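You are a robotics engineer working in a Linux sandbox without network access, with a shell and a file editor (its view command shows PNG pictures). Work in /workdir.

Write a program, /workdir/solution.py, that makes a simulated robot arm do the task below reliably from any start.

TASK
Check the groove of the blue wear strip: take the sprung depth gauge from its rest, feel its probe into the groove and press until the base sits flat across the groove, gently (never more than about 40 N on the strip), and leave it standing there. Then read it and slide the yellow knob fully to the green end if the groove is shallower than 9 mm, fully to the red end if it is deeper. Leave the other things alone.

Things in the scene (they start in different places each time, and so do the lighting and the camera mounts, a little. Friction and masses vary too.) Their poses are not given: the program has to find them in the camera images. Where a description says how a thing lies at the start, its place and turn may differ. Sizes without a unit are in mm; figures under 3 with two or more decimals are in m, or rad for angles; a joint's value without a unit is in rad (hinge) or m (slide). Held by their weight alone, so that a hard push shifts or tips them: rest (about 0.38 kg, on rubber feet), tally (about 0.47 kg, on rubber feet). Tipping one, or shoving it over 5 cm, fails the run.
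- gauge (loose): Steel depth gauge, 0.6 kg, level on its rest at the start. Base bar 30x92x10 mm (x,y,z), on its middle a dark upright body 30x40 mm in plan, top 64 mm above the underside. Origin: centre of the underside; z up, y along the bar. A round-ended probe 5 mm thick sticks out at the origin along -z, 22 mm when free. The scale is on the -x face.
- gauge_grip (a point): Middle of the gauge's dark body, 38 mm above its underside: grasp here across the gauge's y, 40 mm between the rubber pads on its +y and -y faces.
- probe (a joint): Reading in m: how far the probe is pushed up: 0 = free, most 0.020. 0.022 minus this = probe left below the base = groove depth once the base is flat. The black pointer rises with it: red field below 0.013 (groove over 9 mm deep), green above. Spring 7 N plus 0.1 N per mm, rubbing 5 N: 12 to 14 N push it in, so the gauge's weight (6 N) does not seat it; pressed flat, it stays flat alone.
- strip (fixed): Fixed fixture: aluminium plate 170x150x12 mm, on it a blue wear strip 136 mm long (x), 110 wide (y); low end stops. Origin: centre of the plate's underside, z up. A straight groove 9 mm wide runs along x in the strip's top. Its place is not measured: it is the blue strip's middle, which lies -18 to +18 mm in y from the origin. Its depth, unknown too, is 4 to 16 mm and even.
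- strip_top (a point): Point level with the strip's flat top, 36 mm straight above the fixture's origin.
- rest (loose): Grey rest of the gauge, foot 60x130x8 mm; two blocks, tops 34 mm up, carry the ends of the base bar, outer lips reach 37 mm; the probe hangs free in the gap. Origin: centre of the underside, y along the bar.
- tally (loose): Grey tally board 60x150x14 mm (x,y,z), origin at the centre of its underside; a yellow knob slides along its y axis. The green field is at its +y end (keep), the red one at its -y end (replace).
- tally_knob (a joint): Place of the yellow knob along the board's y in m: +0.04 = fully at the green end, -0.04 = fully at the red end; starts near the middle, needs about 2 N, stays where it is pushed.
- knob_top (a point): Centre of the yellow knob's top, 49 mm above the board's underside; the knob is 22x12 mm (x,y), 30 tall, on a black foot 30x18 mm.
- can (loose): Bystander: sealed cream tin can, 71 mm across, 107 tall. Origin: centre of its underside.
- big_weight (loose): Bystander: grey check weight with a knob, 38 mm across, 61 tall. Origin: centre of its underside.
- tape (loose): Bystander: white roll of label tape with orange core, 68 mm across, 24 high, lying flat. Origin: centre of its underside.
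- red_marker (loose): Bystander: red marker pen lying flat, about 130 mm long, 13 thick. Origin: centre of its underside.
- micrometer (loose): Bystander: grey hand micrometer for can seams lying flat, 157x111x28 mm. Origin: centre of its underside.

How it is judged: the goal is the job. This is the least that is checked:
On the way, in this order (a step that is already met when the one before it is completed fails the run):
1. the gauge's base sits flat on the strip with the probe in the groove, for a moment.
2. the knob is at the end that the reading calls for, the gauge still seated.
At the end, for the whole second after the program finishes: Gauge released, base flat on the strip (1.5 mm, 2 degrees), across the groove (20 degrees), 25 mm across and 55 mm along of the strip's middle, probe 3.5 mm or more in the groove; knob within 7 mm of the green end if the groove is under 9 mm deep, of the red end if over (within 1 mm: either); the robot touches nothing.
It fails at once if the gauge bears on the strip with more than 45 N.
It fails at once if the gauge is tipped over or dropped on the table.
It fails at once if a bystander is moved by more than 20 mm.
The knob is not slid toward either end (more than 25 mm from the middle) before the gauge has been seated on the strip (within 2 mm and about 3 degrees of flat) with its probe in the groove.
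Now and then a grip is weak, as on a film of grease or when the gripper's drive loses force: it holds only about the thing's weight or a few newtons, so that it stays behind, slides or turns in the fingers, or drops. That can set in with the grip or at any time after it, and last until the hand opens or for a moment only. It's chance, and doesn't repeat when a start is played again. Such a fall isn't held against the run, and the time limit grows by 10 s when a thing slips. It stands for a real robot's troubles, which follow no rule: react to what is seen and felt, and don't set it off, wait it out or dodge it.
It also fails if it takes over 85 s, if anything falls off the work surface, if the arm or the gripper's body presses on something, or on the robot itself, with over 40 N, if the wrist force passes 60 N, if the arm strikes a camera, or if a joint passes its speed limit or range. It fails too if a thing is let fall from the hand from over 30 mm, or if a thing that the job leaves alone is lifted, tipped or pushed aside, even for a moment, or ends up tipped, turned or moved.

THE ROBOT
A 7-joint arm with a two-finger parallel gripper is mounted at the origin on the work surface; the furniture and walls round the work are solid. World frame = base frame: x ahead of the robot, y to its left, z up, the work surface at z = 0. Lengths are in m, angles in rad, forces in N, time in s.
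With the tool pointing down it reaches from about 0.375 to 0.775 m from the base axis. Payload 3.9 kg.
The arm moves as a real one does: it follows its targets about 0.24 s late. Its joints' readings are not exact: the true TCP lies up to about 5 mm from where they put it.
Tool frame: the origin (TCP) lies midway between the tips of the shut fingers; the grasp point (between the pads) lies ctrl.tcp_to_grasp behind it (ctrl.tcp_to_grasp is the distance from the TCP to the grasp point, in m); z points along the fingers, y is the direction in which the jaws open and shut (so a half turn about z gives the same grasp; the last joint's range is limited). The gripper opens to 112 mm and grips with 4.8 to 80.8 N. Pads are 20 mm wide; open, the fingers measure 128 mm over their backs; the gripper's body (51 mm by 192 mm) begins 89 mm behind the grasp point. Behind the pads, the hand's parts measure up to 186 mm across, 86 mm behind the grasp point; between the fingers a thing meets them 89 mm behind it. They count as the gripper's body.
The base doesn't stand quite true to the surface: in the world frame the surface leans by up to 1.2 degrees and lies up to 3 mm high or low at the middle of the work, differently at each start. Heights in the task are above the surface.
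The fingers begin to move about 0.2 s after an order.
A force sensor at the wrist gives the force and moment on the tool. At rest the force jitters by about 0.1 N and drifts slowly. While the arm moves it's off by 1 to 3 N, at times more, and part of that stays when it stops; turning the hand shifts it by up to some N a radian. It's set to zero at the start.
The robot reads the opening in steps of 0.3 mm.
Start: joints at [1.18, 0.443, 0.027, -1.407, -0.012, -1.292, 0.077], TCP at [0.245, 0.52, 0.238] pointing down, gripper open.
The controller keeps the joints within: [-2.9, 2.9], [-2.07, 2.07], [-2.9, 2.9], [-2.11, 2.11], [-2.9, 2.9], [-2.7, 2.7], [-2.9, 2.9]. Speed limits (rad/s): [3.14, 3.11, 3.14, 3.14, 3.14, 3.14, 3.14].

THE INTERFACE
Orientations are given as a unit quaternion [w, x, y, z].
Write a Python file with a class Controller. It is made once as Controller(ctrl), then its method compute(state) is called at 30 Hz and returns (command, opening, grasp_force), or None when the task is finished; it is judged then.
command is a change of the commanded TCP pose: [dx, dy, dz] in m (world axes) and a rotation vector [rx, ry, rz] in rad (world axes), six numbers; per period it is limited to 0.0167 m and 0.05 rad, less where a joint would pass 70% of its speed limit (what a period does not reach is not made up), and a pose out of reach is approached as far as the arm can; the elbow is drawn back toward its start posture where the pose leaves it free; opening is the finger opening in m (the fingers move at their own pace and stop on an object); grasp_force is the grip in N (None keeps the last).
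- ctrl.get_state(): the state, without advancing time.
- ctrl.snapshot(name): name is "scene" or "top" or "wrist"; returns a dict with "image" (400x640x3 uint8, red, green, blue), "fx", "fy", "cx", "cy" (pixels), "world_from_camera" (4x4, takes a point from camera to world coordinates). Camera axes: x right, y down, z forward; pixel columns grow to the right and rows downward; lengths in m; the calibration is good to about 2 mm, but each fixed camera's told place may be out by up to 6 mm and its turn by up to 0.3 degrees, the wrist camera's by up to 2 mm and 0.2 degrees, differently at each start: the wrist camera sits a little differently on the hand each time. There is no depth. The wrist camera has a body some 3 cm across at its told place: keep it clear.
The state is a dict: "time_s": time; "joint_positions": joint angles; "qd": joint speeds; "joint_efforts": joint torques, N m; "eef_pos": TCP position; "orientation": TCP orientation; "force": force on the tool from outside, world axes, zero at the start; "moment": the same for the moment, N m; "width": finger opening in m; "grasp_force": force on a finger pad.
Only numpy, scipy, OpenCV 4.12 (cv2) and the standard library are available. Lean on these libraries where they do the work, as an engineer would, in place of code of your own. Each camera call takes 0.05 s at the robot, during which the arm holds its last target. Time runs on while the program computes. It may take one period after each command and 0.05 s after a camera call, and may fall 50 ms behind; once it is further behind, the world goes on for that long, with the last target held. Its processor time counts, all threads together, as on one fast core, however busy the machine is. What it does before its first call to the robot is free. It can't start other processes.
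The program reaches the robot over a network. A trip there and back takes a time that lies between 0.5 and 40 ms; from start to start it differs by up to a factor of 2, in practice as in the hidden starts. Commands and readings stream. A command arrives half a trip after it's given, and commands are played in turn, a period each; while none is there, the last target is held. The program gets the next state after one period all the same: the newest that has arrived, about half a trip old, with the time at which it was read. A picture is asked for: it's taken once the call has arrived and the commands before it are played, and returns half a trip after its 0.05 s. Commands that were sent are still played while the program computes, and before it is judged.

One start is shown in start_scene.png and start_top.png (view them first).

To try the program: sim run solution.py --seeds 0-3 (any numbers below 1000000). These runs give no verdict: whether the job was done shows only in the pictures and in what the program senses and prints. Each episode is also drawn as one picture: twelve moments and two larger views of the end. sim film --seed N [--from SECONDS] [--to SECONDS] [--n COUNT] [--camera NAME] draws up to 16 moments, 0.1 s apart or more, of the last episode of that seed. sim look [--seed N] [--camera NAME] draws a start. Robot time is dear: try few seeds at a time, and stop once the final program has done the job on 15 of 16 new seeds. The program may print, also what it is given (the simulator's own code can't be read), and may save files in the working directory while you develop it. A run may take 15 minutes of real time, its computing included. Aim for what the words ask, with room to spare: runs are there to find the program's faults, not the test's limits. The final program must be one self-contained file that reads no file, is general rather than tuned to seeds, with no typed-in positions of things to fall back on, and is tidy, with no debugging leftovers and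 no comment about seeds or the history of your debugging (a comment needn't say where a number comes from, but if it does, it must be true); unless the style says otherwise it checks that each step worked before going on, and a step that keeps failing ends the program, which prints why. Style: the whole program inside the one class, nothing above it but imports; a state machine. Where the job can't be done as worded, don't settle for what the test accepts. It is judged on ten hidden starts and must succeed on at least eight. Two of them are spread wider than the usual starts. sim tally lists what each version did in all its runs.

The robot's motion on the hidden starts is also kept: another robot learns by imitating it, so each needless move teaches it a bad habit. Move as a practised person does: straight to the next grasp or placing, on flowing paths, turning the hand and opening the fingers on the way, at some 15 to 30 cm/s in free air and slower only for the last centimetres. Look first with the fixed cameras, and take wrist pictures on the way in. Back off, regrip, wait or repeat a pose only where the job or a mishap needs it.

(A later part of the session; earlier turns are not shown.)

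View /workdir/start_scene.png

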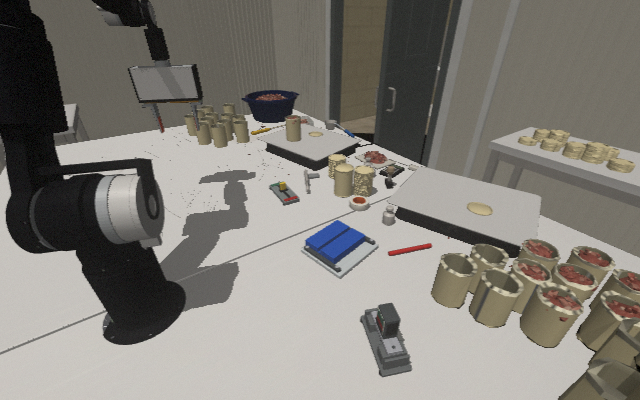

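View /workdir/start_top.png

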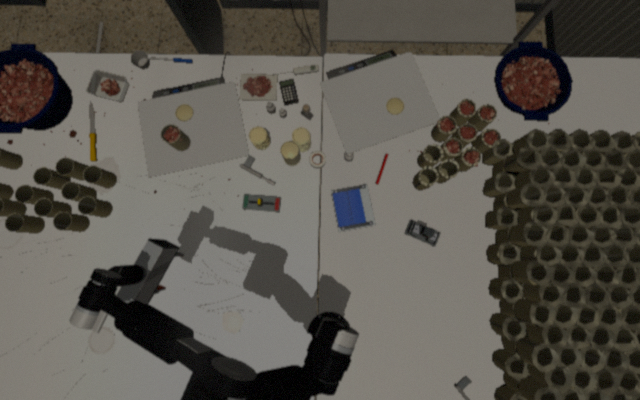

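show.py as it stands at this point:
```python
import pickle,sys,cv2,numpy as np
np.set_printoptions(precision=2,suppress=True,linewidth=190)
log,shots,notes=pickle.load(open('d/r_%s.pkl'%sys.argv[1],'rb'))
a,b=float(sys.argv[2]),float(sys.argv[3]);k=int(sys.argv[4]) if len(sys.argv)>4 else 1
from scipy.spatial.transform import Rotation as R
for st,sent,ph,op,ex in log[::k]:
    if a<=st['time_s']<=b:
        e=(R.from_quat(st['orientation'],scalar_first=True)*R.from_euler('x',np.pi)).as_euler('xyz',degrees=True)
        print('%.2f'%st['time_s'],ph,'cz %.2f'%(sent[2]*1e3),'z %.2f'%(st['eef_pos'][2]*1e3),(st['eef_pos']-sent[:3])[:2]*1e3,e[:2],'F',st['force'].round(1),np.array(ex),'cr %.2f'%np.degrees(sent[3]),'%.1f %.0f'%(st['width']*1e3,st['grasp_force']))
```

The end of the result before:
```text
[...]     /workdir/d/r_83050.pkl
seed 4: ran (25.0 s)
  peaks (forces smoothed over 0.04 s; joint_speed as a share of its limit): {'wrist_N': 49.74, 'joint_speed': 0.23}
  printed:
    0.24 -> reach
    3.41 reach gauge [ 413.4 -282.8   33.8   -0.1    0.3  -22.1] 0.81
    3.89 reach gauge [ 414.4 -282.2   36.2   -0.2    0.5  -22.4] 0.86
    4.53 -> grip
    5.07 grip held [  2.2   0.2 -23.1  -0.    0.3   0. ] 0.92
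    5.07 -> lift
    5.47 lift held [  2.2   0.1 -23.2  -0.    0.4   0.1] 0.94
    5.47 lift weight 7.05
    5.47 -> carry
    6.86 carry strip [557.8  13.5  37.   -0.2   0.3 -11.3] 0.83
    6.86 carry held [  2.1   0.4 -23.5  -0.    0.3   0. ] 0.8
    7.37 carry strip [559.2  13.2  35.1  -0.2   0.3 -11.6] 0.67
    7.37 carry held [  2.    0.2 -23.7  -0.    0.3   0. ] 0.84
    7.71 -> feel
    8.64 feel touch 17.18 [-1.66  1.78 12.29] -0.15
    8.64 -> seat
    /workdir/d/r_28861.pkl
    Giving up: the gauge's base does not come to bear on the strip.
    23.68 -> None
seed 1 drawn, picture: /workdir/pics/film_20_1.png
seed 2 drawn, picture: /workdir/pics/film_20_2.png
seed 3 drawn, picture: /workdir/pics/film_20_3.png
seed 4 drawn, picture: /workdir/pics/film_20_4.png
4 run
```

```bash
cd /workdir; python3 show.py 28861 8.5 14 2; echo; python3 show.py 33525 9 11.1 2; echo;  python3 show.py 33525 19.5 21.4 2
```

```bash
cd /workdir; sim film --seed 1 --from 19.5 --to 21.5 --n 8 --camera wrist
```

```text
8.54 feel cz 70.35 z 77.47 [0.31 1.3 ] [ 0.03 -0.37] F [-0.4  0.5 -5.9] [0 0] cr 0.01 39.7 60
8.61 feel cz 68.68 z 76.19 [0.24 0.59] [ 0.02 -0.37] F [-0.6  1.1 -0.6] [0 0] cr 0.01 39.7 60
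8.68 seat cz 67.02 z 75.47 [0.43 0.54] [ 0.03 -0.37] F [-2.2  1.9  6.8] [12.9   0.08] cr 0.01 39.7 60
8.74 seat cz 65.35 z 74.34 [0.66 0.41] [ 0.02 -0.41] F [-2.2  1.9  6.4] [12.49  0.05] cr 0.01 39.7 60
8.81 seat cz 63.68 z 72.85 [0.72 0.38] [ 0.02 -0.42] F [-2.   1.7  6.9] [12.97  0.03] cr 0.01 39.7 60
8.88 seat cz 62.02 z 71.25 [0.75 0.38] [ 0.02 -0.43] F [-2.1  1.5  7. ] [13.09  0.04] cr 0.01 39.7 60
8.94 seat cz 60.35 z 69.62 [0.76 0.39] [ 0.01 -0.43] F [-1.8  1.7  6.8] [12.82 -0.04] cr 0.01 39.7 60
9.01 seat cz 60.08 z 67.98 [0.76 0.39] [ 0.01 -0.42] F [-2.3  1.4  7.1] [13.16  0.05] cr 0.01 39.7 60
9.07 seat cz 59.82 z 66.35 [0.77 0.4 ] [ 0.01 -0.42] F [-2.3  1.4  7.7] [13.8   0.05] cr 0.01 39.7 60
9.14 seat cz 59.55 z 64.88 [0.76 0.4 ] [ 0.01 -0.42] F [-1.9  1.2  8. ] [14.09  0.07] cr 0.01 39.7 60
9.21 seat cz 59.28 z 63.77 [0.76 0.41] [ 0.01 -0.42] F [-2.2  1.8  8. ] [14.05 -0.03] cr 0.01 39.7 60
9.28 seat cz 59.02 z 62.98 [0.76 0.41] [ 0.01 -0.42] F [-2.   1.3  7.8] [13.82  0.05] cr 0.01 39.7 60
9.34 seat cz 58.75 z 62.41 [0.77 0.41] [ 0.01 -0.42] F [-2.3  1.4  8. ] [14.02  0.03] cr 0.01 39.7 60
9.41 seat cz 58.48 z 61.96 [0.77 0.41] [ 0.01 -0.42] F [-2.4  1.8  7.9] [13.96 -0.04] cr 0.01 39.7 60
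9.47 seat cz 58.22 z 61.59 [0.77 0.41] [ 0.01 -0.42] F [-2.2  1.6  8.2] [14.22 -0.01] cr 0.01 39.7 60
9.54 seat cz 57.95 z 61.27 [0.77 0.41] [ 0.01 -0.42] F [-2.5  1.5  8.3] [14.35  0.02] cr 0.01 39.7 60
9.61 seat cz 57.68 z 60.97 [0.77 0.41] [ 0.01 -0.42] F [-2.3  1.3  7.9] [13.95  0.06] cr 0.01 39.7 60
9.68 seat cz 57.42 z 60.68 [0.77 0.41] [ 0.01 -0.42] F [-2.2  1.5  8.2] [14.23  0.02] cr 0.01 39.7 60
9.74 seat cz 57.15 z 60.41 [0.77 0.41] [ 0.01 -0.42] F [-2.3  1.3  8.1] [14.17  0.07] cr 0.01 39.7 60
9.81 seat cz 56.88 z 60.13 [0.77 0.41] [ 0.01 -0.42] F [-2.   1.2  8. ] [14.04  0.05] cr 0.01 39.7 60
9.88 seat cz 56.62 z 59.87 [0.77 0.41] [ 0.01 -0.42] F [-2.5  1.4  8.1] [14.17  0.03] cr 0.01 39.7 60
9.94 seat cz 56.35 z 59.62 [0.78 0.41] [ 0.01 -0.42] F [-2.5  1.8  9.9] [15.98 -0.05] cr 0.01 39.7 60
10.01 seat cz 57.49 z 59.57 [0.79 0.4 ] [ 0.   -0.42] F [-2.8  2.1 12.4] [18.47 -0.13] cr -0.04 39.7 60
10.07 seat cz 57.52 z 59.56 [0.78 0.36] [ 0.   -0.42] F [-3.   2.2 13.2] [19.28 -0.16] cr -0.14 39.7 60
10.14 seat cz 57.54 z 59.55 [0.78 0.31] [-0.   -0.42] F [-3.   2.5 13.1] [19.16 -0.18] cr -0.24 39.7 60
10.21 seat cz 57.57 z 59.56 [0.83 0.44] [-0.01 -0.42] F [-2.8  3.4 12.8] [18.88 -0.14] cr 0.13 39.7 60
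10.28 seat cz 57.57 z 59.58 [1.02 0.42] [-0.03 -0.45] F [-2.1  2.6 10.7] [16.72 -0.08] cr 0.50 39.7 60
10.34 seat cz 57.57 z 59.58 [1.13 0.37] [-0.03 -0.47] F [-1.8  1.6 10.3] [16.38 -0.06] cr 0.50 39.7 60
10.41 seat cz 57.59 z 59.56 [1.2  0.28] [-0.01 -0.47] F [-2.9  3.1 13.6] [19.64 -0.13] cr 0.45 39.7 60
10.47 seat cz 57.67 z 59.49 [1.33 0.35] [ 0.05 -0.45] F [-4.7  5.1 21.6] [27.66 -0.29] cr 0.87 39.7 60
10.54 seat cz 57.80 z 59.45 [1.48 0.06] [ 0.1  -0.44] F [-4.2  5.6 26.6] [32.63 -0.47] cr 0.77 39.7 60
10.61 seat cz 57.99 z 59.40 [ 1.57 -0.26] [ 0.18 -0.43] F [-4.5  6.9 35.2] [41.29 -0.75] cr 0.67 39.7 60
10.68 seat cz 58.25 z 59.35 [ 1.6  -0.51] [ 0.28 -0.4 ] F [-5.2  8.2 44.1] [50.18 -0.98] cr 0.57 39.7 60
10.74 seat cz 58.55 z 59.33 [ 1.59 -0.72] [ 0.33 -0.39] F [-6.   8.6 48.2] [54.3 -1.1] cr 0.47 39.7 60
10.81 seat cz 58.85 z 59.33 [ 1.55 -0.91] [ 0.33 -0.39] F [-6.1  8.4 48.6] [54.69 -1.13] cr 0.37 39.7 60
10.88 seat cz 59.13 z 59.33 [ 1.51 -1.09] [ 0.33 -0.39] F [-6.1  8.5 48.7] [54.74 -1.16] cr 0.27 39.7 60
10.94 seat cz 59.40 z 59.32 [ 1.47 -1.28] [ 0.33 -0.39] F [-6.   8.5 48.7] [54.76 -1.16] cr 0.17 39.7 60
11.01 seat cz 59.65 z 59.33 [ 1.46 -1.48] [ 0.33 -0.39] F [-5.5  8.1 48.2] [54.26 -1.17] cr 0.07 39.7 60
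11.07 seat cz 59.88 z 59.35 [ 1.54 -1.69] [ 0.33 -0.41] F [-2.6  5.2 45.9] [51.98 -1.22] cr -0.03 39.7 60
11.14 seat cz 60.07 z 59.36 [ 1.6  -1.92] [ 0.31 -0.42] F [-1.4  6.7 44. ] [50.02 -1.05] cr -0.13 39.7 60
11.21 seat cz 60.23 z 59.37 [ 1.6  -2.02] [ 0.25 -0.43] F [-1.4  4.8 40.2] [46.26 -0.96] cr -0.23 39.7 60
11.28 seat cz 60.34 z 59.38 [ 1.59 -2.02] [ 0.15 -0.45] F [-1.9  2.2 35.1] [41.12 -0.85] cr -0.33 39.7 60
11.34 seat cz 60.39 z 59.40 [ 1.58 -2.01] [ 0.05 -0.47] F [-2.5 -0.3 29.4] [35.47 -0.73] cr -0.43 39.7 60
11.41 seat cz 60.39 z 59.44 [ 1.56 -2.05] [-0.03 -0.49] F [-1.8 -0.2 23.2] [29.28 -0.53] cr -0.53 39.7 60
11.47 seat cz 60.33 z 59.48 [ 1.54 -2.07] [-0.11 -0.51] F [-0.7 -0.9 17. ] [23.06 -0.31] cr -0.63 39.7 60
11.54 seat cz 60.22 z 59.53 [ 1.57 -1.85] [-0.18 -0.53] F [-0.6 -1.5 11.6] [17.67 -0.09] cr -0.26 39.7 60
11.61 seat cz 60.09 z 59.60 [ 1.56 -1.78] [-0.26 -0.55] F [-0.3 -1.9  8.4] [14.51 -0.01] cr -0.26 39.7 60
11.68 seat cz 59.94 z 59.64 [ 1.56 -1.71] [-0.31 -0.56] F [-0.1 -2.2  7.3] [13.39 -0.07] cr -0.26 39.7 60
11.74 seat cz 59.81 z 59.64 [ 1.57 -1.72] [-0.31 -0.56] F [-0.1 -1.9  7.4] [13.47 -0.06] cr -0.26 39.7 60
11.81 seat cz 59.68 z 59.64 [ 1.56 -1.72] [-0.31 -0.56] F [ 0.  -1.9  7.5] [13.55 -0.07] cr -0.26 39.7 60
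11.88 seat cz 59.56 z 59.64 [ 1.56 -1.72] [-0.31 -0.56] F [-0.1 -2.1  7.3] [13.4  -0.03] cr -0.26 39.7 60
11.94 seat cz 59.44 z 59.64 [ 1.56 -1.72] [-0.31 -0.56] F [ 0.  -2.   7.4] [13.42 -0.05] cr -0.26 39.7 60
12.01 seat cz 59.33 z 59.64 [ 1.56 -1.72] [-0.31 -0.56] F [-0.  -1.9  7.3] [13.4  -0.06] cr -0.26 39.7 60
12.07 seat cz 59.22 z 59.64 [ 1.56 -1.72] [-0.31 -0.56] F [-0.1 -1.9  7.4] [13.49 -0.06] cr -0.26 39.7 60
12.14 seat cz 59.12 z 59.64 [ 1.56 -1.72] [-0.31 -0.56] F [-0.  -2.1  7.3] [13.4  -0.03] cr -0.26 39.7 60
12.21 seat cz 59.03 z 59.64 [ 1.56 -1.72] [-0.31 -0.56] F [-0.2 -1.9  7.4] [13.41 -0.06] cr -0.26 39.7 60
12.28 seat cz 58.93 z 59.64 [ 1.56 -1.72] [-0.31 -0.56] F [-0.  -2.   7.4] [13.43 -0.06] cr -0.26 39.7 60
12.34 seat cz 58.84 z 59.64 [ 1.57 -1.71] [-0.31 -0.56] F [-0.  -1.8  7.4] [13.42 -0.09] cr -0.26 39.7 60
12.41 seat cz 58.76 z 59.64 [ 1.56 -1.72] [-0.31 -0.56] F [-0.  -2.   7.5] [13.6  -0.04] cr -0.26 39.7 60
12.47 seat cz 58.68 z 59.64 [ 1.57 -1.71] [-0.31 -0.56] F [-0.  -1.9  7.4] [13.5  -0.06] cr -0.26 39.7 60
12.54 seat cz 58.61 z 59.64 [ 1.56 -1.72] [-0.31 -0.56] F [-0.1 -2.1  7.4] [13.41 -0.04] cr -0.26 39.7 60
12.61 seat cz 58.53 z 59.64 [ 1.56 -1.72] [-0.31 -0.56] F [-0.1 -1.9  7.3] [13.37 -0.06] cr -0.26 39.7 60
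12.68 seat cz 58.46 z 59.64 [ 1.56 -1.72] [-0.31 -0.56] F [ 0.  -1.9  7.3] [13.4  -0.07] cr -0.26 39.7 60
12.74 seat cz 58.40 z 59.64 [ 1.56 -1.71] [-0.31 -0.56] F [-0.  -2.   7.3] [13.36 -0.05] cr -0.26 39.7 60
12.81 seat cz 58.33 z 59.64 [ 1.56 -1.72] [-0.31 -0.56] F [-0.  -2.   7.4] [13.51 -0.05] cr -0.26 39.7 60
12.88 seat cz 58.27 z 59.64 [ 1.57 -1.72] [-0.31 -0.56] F [-0.  -2.   7.4] [13.46 -0.05] cr -0.26 39.7 60
12.94 seat cz 58.22 z 59.64 [ 1.56 -1.71] [-0.31 -0.56] F [-0.1 -2.   7.4] [13.41 -0.05] cr -0.26 39.7 60
13.01 seat cz 58.16 z 59.64 [ 1.57 -1.72] [-0.31 -0.56] F [-0.1 -1.9  7.5] [13.53 -0.06] cr -0.26 39.7 60
13.07 seat cz 58.11 z 59.64 [ 1.56 -1.72] [-0.31 -0.56] F [ 0.  -1.9  7.3] [13.35 -0.07] cr -0.26 39.7 60
13.14 seat cz 58.06 z 59.64 [ 1.56 -1.72] [-0.31 -0.56] F [ 0.  -1.8  7.5] [13.53 -0.08] cr -0.26 39.7 60
13.21 seat cz 58.01 z 59.64 [ 1.57 -1.71] [-0.31 -0.56] F [ 0.  -1.9  7.4] [13.44 -0.07] cr -0.26 39.7 60
13.28 seat cz 57.96 z 59.64 [ 1.56 -1.72] [-0.31 -0.56] F [-0.1 -1.9  7.3] [13.4  -0.06] cr -0.26 39.7 60
13.34 seat cz 57.92 z 59.64 [ 1.56 -1.72] [-0.31 -0.56] F [-0.1 -1.9  7.4] [13.43 -0.06] cr -0.26 39.7 60
13.41 seat cz 57.88 z 59.64 [ 1.56 -1.72] [-0.31 -0.56] F [ 0.  -1.9  7.5] [13.55 -0.07] cr -0.26 39.7 60
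13.47 seat cz 57.84 z 59.64 [ 1.56 -1.72] [-0.31 -0.56] F [ 0.  -1.9  7.4] [13.48 -0.07] cr -0.26 39.7 60
13.54 seat cz 57.80 z 59.64 [ 1.57 -1.71] [-0.31 -0.56] F [-0.  -1.9  7.4] [13.41 -0.07] cr -0.26 39.7 60
13.61 seat cz 57.77 z 59.64 [ 1.57 -1.72] [-0.31 -0.56] F [-0.1 -2.   7.4] [13.42 -0.05] cr -0.26 39.7 60
13.68 seat cz 57.73 z 59.64 [ 1.57 -1.72] [-0.31 -0.56] F [-0.1 -1.9  7.4] [13.44 -0.07] cr -0.26 39.7 60
13.74 seat cz 57.70 z 59.64 [ 1.56 -1.72] [-0.31 -0.56] F [ 0.  -1.9  7.4] [13.43 -0.06] cr -0.26 39.7 60
13.81 seat cz 57.67 z 59.64 [ 1.57 -1.71] [-0.31 -0.56] F [-0.1 -1.9  7.3] [13.4  -0.05] cr -0.26 39.7 60
13.88 seat cz 57.64 z 59.64 [ 1.57 -1.71] [-0.31 -0.56] F [ 0.  -2.   7.4] [13.43 -0.05] cr -0.26 39.7 60
13.94 seat cz 57.61 z 59.64 [ 1.56 -1.72] [-0.31 -0.56] F [-0.  -2.   7.4] [13.51 -0.05] cr -0.26 39.7 60

9.04 seat cz 63.88 z 66.98 [0.86 0.21] [ 0.02 -0.98] F [-2.5  0.3  7.6] [12.96  0.02] cr 0.01 39.7 60
9.11 seat cz 63.61 z 66.69 [0.86 0.21] [ 0.02 -0.98] F [-2.5  0.1  7.8] [13.16  0.06] cr 0.01 39.7 60
9.18 seat cz 63.35 z 66.41 [0.86 0.21] [ 0.02 -0.98] F [-2.4  0.3  7.9] [13.31  0.03] cr 0.01 39.7 60
9.24 seat cz 63.08 z 66.14 [0.86 0.22] [ 0.02 -0.98] F [-2.5  0.5  8. ] [13.4  -0.01] cr 0.01 39.7 60
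9.31 seat cz 62.81 z 65.87 [0.86 0.22] [ 0.02 -0.98] F [-2.5  0.6  7.8] [13.21 -0.04] cr 0.01 39.7 60
9.38 seat cz 62.55 z 65.60 [0.86 0.22] [ 0.02 -0.98] F [-2.8  0.1  8. ] [13.37  0.07] cr 0.01 39.7 60
9.44 seat cz 62.28 z 65.33 [0.86 0.23] [ 0.02 -0.98] F [-2.8  0.4  8. ] [13.44  0.01] cr 0.01 39.7 60
9.51 seat cz 62.01 z 65.18 [1.03 0.23] [ 0.02 -1.  ] F [-2.7  0.7 10.9] [16.29 -0.09] cr 0.01 39.7 60
9.57 seat cz 63.14 z 65.08 [1.2 0.2] [ 0.03 -1.02] F [-2.8  1.2 12.8] [18.21 -0.21] cr -0.09 39.7 60
9.64 seat cz 63.16 z 64.96 [1.36 0.18] [ 0.03 -1.04] F [-3.   1.2 13.9] [19.25 -0.2 ] cr -0.19 39.7 60
9.71 seat cz 63.18 z 64.91 [1.42 0.15] [ 0.01 -1.04] F [-2.9  1.4 14.3] [19.7  -0.24] cr -0.29 39.7 60
9.78 seat cz 63.19 z 64.89 [1.47 0.1 ] [-0.03 -1.04] F [-3.2  1.5 13.8] [19.21 -0.18] cr -0.39 39.7 60
9.84 seat cz 63.20 z 64.89 [1.54 0.02] [-0.07 -1.05] F [-3.3  2.  12.9] [18.32 -0.12] cr -0.49 39.7 60
9.91 seat cz 63.19 z 64.89 [1.66 0.18] [-0.12 -1.06] F [-3.1  2.9 11.3] [16.71 -0.06] cr -0.07 39.7 60
9.97 seat cz 63.17 z 64.90 [1.76 0.13] [-0.16 -1.07] F [-2.9  3.  10.2] [15.62 -0.02] cr -0.07 39.7 60
10.04 seat cz 63.15 z 64.86 [1.78 0.21] [-0.19 -1.07] F [-2.4  0.4 11.4] [16.79 -0.1 ] cr -0.07 39.7 60
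10.11 seat cz 63.17 z 64.75 [1.75 0.19] [-0.19 -1.06] F [-2.4  1.2 14.7] [20.07 -0.19] cr -0.17 39.7 60
10.18 seat cz 63.19 z 64.66 [1.79 0.17] [-0.16 -1.04] F [-2.3  1.4 16.3] [21.64 -0.23] cr -0.27 39.7 60
10.24 seat cz 63.21 z 64.57 [1.82 0.11] [-0.15 -1.04] F [-2.   1.3 15.9] [21.29 -0.21] cr -0.37 39.7 60
10.31 seat cz 63.22 z 64.53 [1.87 0.31] [-0.17 -1.03] F [-2.   1.3 15.7] [21.1  -0.22] cr 0.00 39.7 60
10.38 seat cz 63.23 z 64.51 [1.88 0.25] [-0.2  -1.03] F [-2.   1.1 16. ] [21.4  -0.23] cr -0.10 39.7 60
10.44 seat cz 63.24 z 64.38 [1.83 0.19] [-0.2  -1.02] F [-1.2  1.1 15.6] [20.97 -0.2 ] cr -0.20 39.7 60
10.51 seat cz 63.23 z 64.21 [1.83 0.14] [-0.16 -1.01] F [-1.2  1.  15.7] [21.06 -0.22] cr -0.30 39.7 60
10.57 seat cz 63.22 z 64.10 [1.82 0.08] [-0.16 -1.  ] F [-1.7  1.8 15.8] [21.16 -0.2 ] cr -0.40 39.7 60
10.64 seat cz 63.21 z 64.08 [1.84 0.03] [-0.19 -1.  ] F [-1.9  1.8 15.9] [21.3 -0.2] cr -0.50 39.7 60
10.71 seat cz 63.21 z 64.08 [ 1.87 -0.04] [-0.22 -1.01] F [-2.3  2.8 16. ] [21.41 -0.2 ] cr -0.60 39.7 60
10.78 seat cz 63.20 z 64.08 [1.94 0.1 ] [-0.26 -1.01] F [-2.7  4.  15.2] [20.59 -0.17] cr -0.23 39.7 60
10.84 seat cz 63.18 z 64.08 [2.03 0.23] [-0.29 -1.02] F [-2.8  4.4 14.8] [20.19 -0.11] cr 0.19 39.7 60
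10.91 seat cz 63.16 z 64.03 [2.01 0.24] [-0.31 -1.02] F [-1.9  1.7 15.6] [21.   -0.21] cr 0.09 39.7 60
10.97 seat cz 63.15 z 63.80 [1.94 0.41] [-0.28 -0.99] F [-1.2  3.  15.9] [21.29 -0.15] cr 0.46 39.7 60
11.04 seat cz 63.11 z 63.49 [1.98 0.39] [-0.22 -0.98] F [-1.4  3.1 15.6] [20.96 -0.13] cr 0.46 39.7 60

19.55 to_knob cz 35.11 z 61.02 [0.21 2.06] [ 0.15 -0.17] F [-0.2 -0.3 -0.6] [26.62  0.12] cr -0.00 30.1 0
19.62 to_knob cz 34.90 z 54.29 [0.4  1.39] [ 0.1  -0.17] F [-0.9 -0.   0.2] [26.62  0.12] cr 0.00 30.1 0
19.68 to_knob cz 34.94 z 48.29 [0.52 0.88] [ 0.05 -0.15] F [-1.4 -0.6 -0.1] [26.62  0.12] cr 0.00 30.1 0
19.75 push cz 34.95 z 43.53 [ 0.92 -0.39] [-0.01 -0.12] F [-0.4 -0.9 -0.2] [26.62  0.12] cr 0.00 30.1 0
19.82 push cz 34.96 z 40.37 [ 2.89 -4.79] [-0.08 -0.12] F [ 0.3 -0.4 -0.2] [26.62  0.12] cr 0.00 30.1 0
19.88 push cz 34.97 z 38.57 [ 5.38 -9.84] [-0.15 -0.14] F [ 0.1 -0.2 -0.1] [26.62  0.12] cr 0.00 30.1 0
19.95 push cz 34.98 z 37.43 [  7.18 -14.31] [-0.18 -0.13] F [ 0.2 -0.2  0.1] [26.62  0.12] cr 0.00 30.1 0
20.02 push cz 34.99 z 36.29 [  7.48 -17.81] [-0.17 -0.02] F [-0.2 -0.2 -0.3] [26.62  0.12] cr 0.00 30.1 0
20.08 push cz 34.99 z 35.11 [  7.09 -20.31] [-0.16  0.1 ] F [-1.1 -0.2 -0.3] [26.62  0.12] cr 0.00 30.1 0
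20.15 push cz 35.00 z 34.78 [  7.39 -20.41] [-0.13  0.05] F [-2.1 -3.2  1.9] [26.62  0.12] cr 0.00 30.1 1
20.22 push cz 35.01 z 34.84 [  7.43 -17.53] [-0.08 -0.1 ] F [-0.  -1.3 -1.4] [26.62  0.12] cr 0.00 30.1 1
20.28 push cz 35.01 z 35.00 [  6.81 -14.05] [-0.01 -0.19] F [ 0.1 -0.6 -1.5] [26.62  0.12] cr 0.00 30.1 1
20.35 push cz 35.01 z 35.13 [  5.66 -11.37] [ 0.01 -0.17] F [ 0.6 -1.  -1.5] [26.62  0.12] cr 0.00 30.1 1
20.42 push cz 35.02 z 35.22 [ 4.78 -9.65] [ 0.01 -0.14] F [ 0.6 -0.6 -1.9] [26.62  0.12] cr 0.00 30.1 1
20.48 push cz 35.02 z 35.31 [ 4.3  -8.72] [ 0.01 -0.12] F [ 0.5 -1.3 -2. ] [26.62  0.12] cr 0.00 30.1 1
20.55 push cz 35.02 z 35.40 [ 3.27 -6.46] [-0.   -0.11] F [ 0.4 -1.4 -1.2] [26.62  0.12] cr 0.00 30.1 1
20.62 push cz 35.02 z 35.48 [ 2.37 -4.42] [-0.01 -0.1 ] F [-0.  -1.8 -1.8] [26.62  0.12] cr 0.00 30.1 1
20.68 push cz 35.02 z 35.53 [ 1.59 -2.66] [-0.  -0.1] F [ 0.  -1.4 -0.9] [26.62  0.12] cr 0.00 30.1 1
20.75 leave cz 38.21 z 35.55 [-1.07  2.36] [ 0.   -0.09] F [ 0.2 -1.2 -1.7] [26.62  0.12] cr 0.00 30.1 1
20.82 leave cz 44.43 z 35.59 [-1.38  3.02] [ 0.   -0.09] F [ 0.2 -1.2 -1.5] [26.62  0.12] cr 0.00 30.1 1
20.88 leave cz 54.21 z 35.84 [-1.35  2.94] [ 0.02 -0.07] F [-0.6 -0.3 -0.2] [26.62  0.12] cr 0.00 30.1 0
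20.95 leave cz 67.27 z 36.24 [-1.5   2.09] [-0.02  0.07] F [-0.2 -0.2 -0.4] [26.62  0.12] cr 0.00 30.1 0
21.02 leave cz 78.84 z 37.59 [-2.14  0.73] [-0.12  0.33] F [ 0.1 -0.1 -0.9] [26.62  0.12] cr 0.00 30.1 0
21.08 leave cz 87.56 z 42.91 [-2.4  -0.06] [-0.17  0.45] F [-0.7 -0.9 -1.6] [26.62  0.12] cr 0.00 30.1 0
21.15 leave cz 93.33 z 52.26 [-1.79  0.09] [-0.14  0.37] F [-0.   0.3 -1.7] [26.62  0.12] cr 0.00 30.1 0
21.22 leave cz 95.54 z 63.35 [-0.85  0.63] [-0.09  0.17] F [-1.3  0.  -0.4] [26.62  0.12] cr 0.00 30.1 0
21.28 leave cz 95.54 z 73.89 [-0.07  1.05] [-0.03 -0.01] F [ 0.5  0.1 -0.5] [26.62  0.12] cr 0.00 30.1 0
21.35 leave cz 95.54 z 82.43 [0.43 1.18] [ 0.01 -0.13] F [-0.6  0.1  0.6] [26.62  0.12] cr 0.00 30.1 0
```

```text
picture: /workdir/pics/part_1_1.png
```

View /workdir/pics/part_1_1.png

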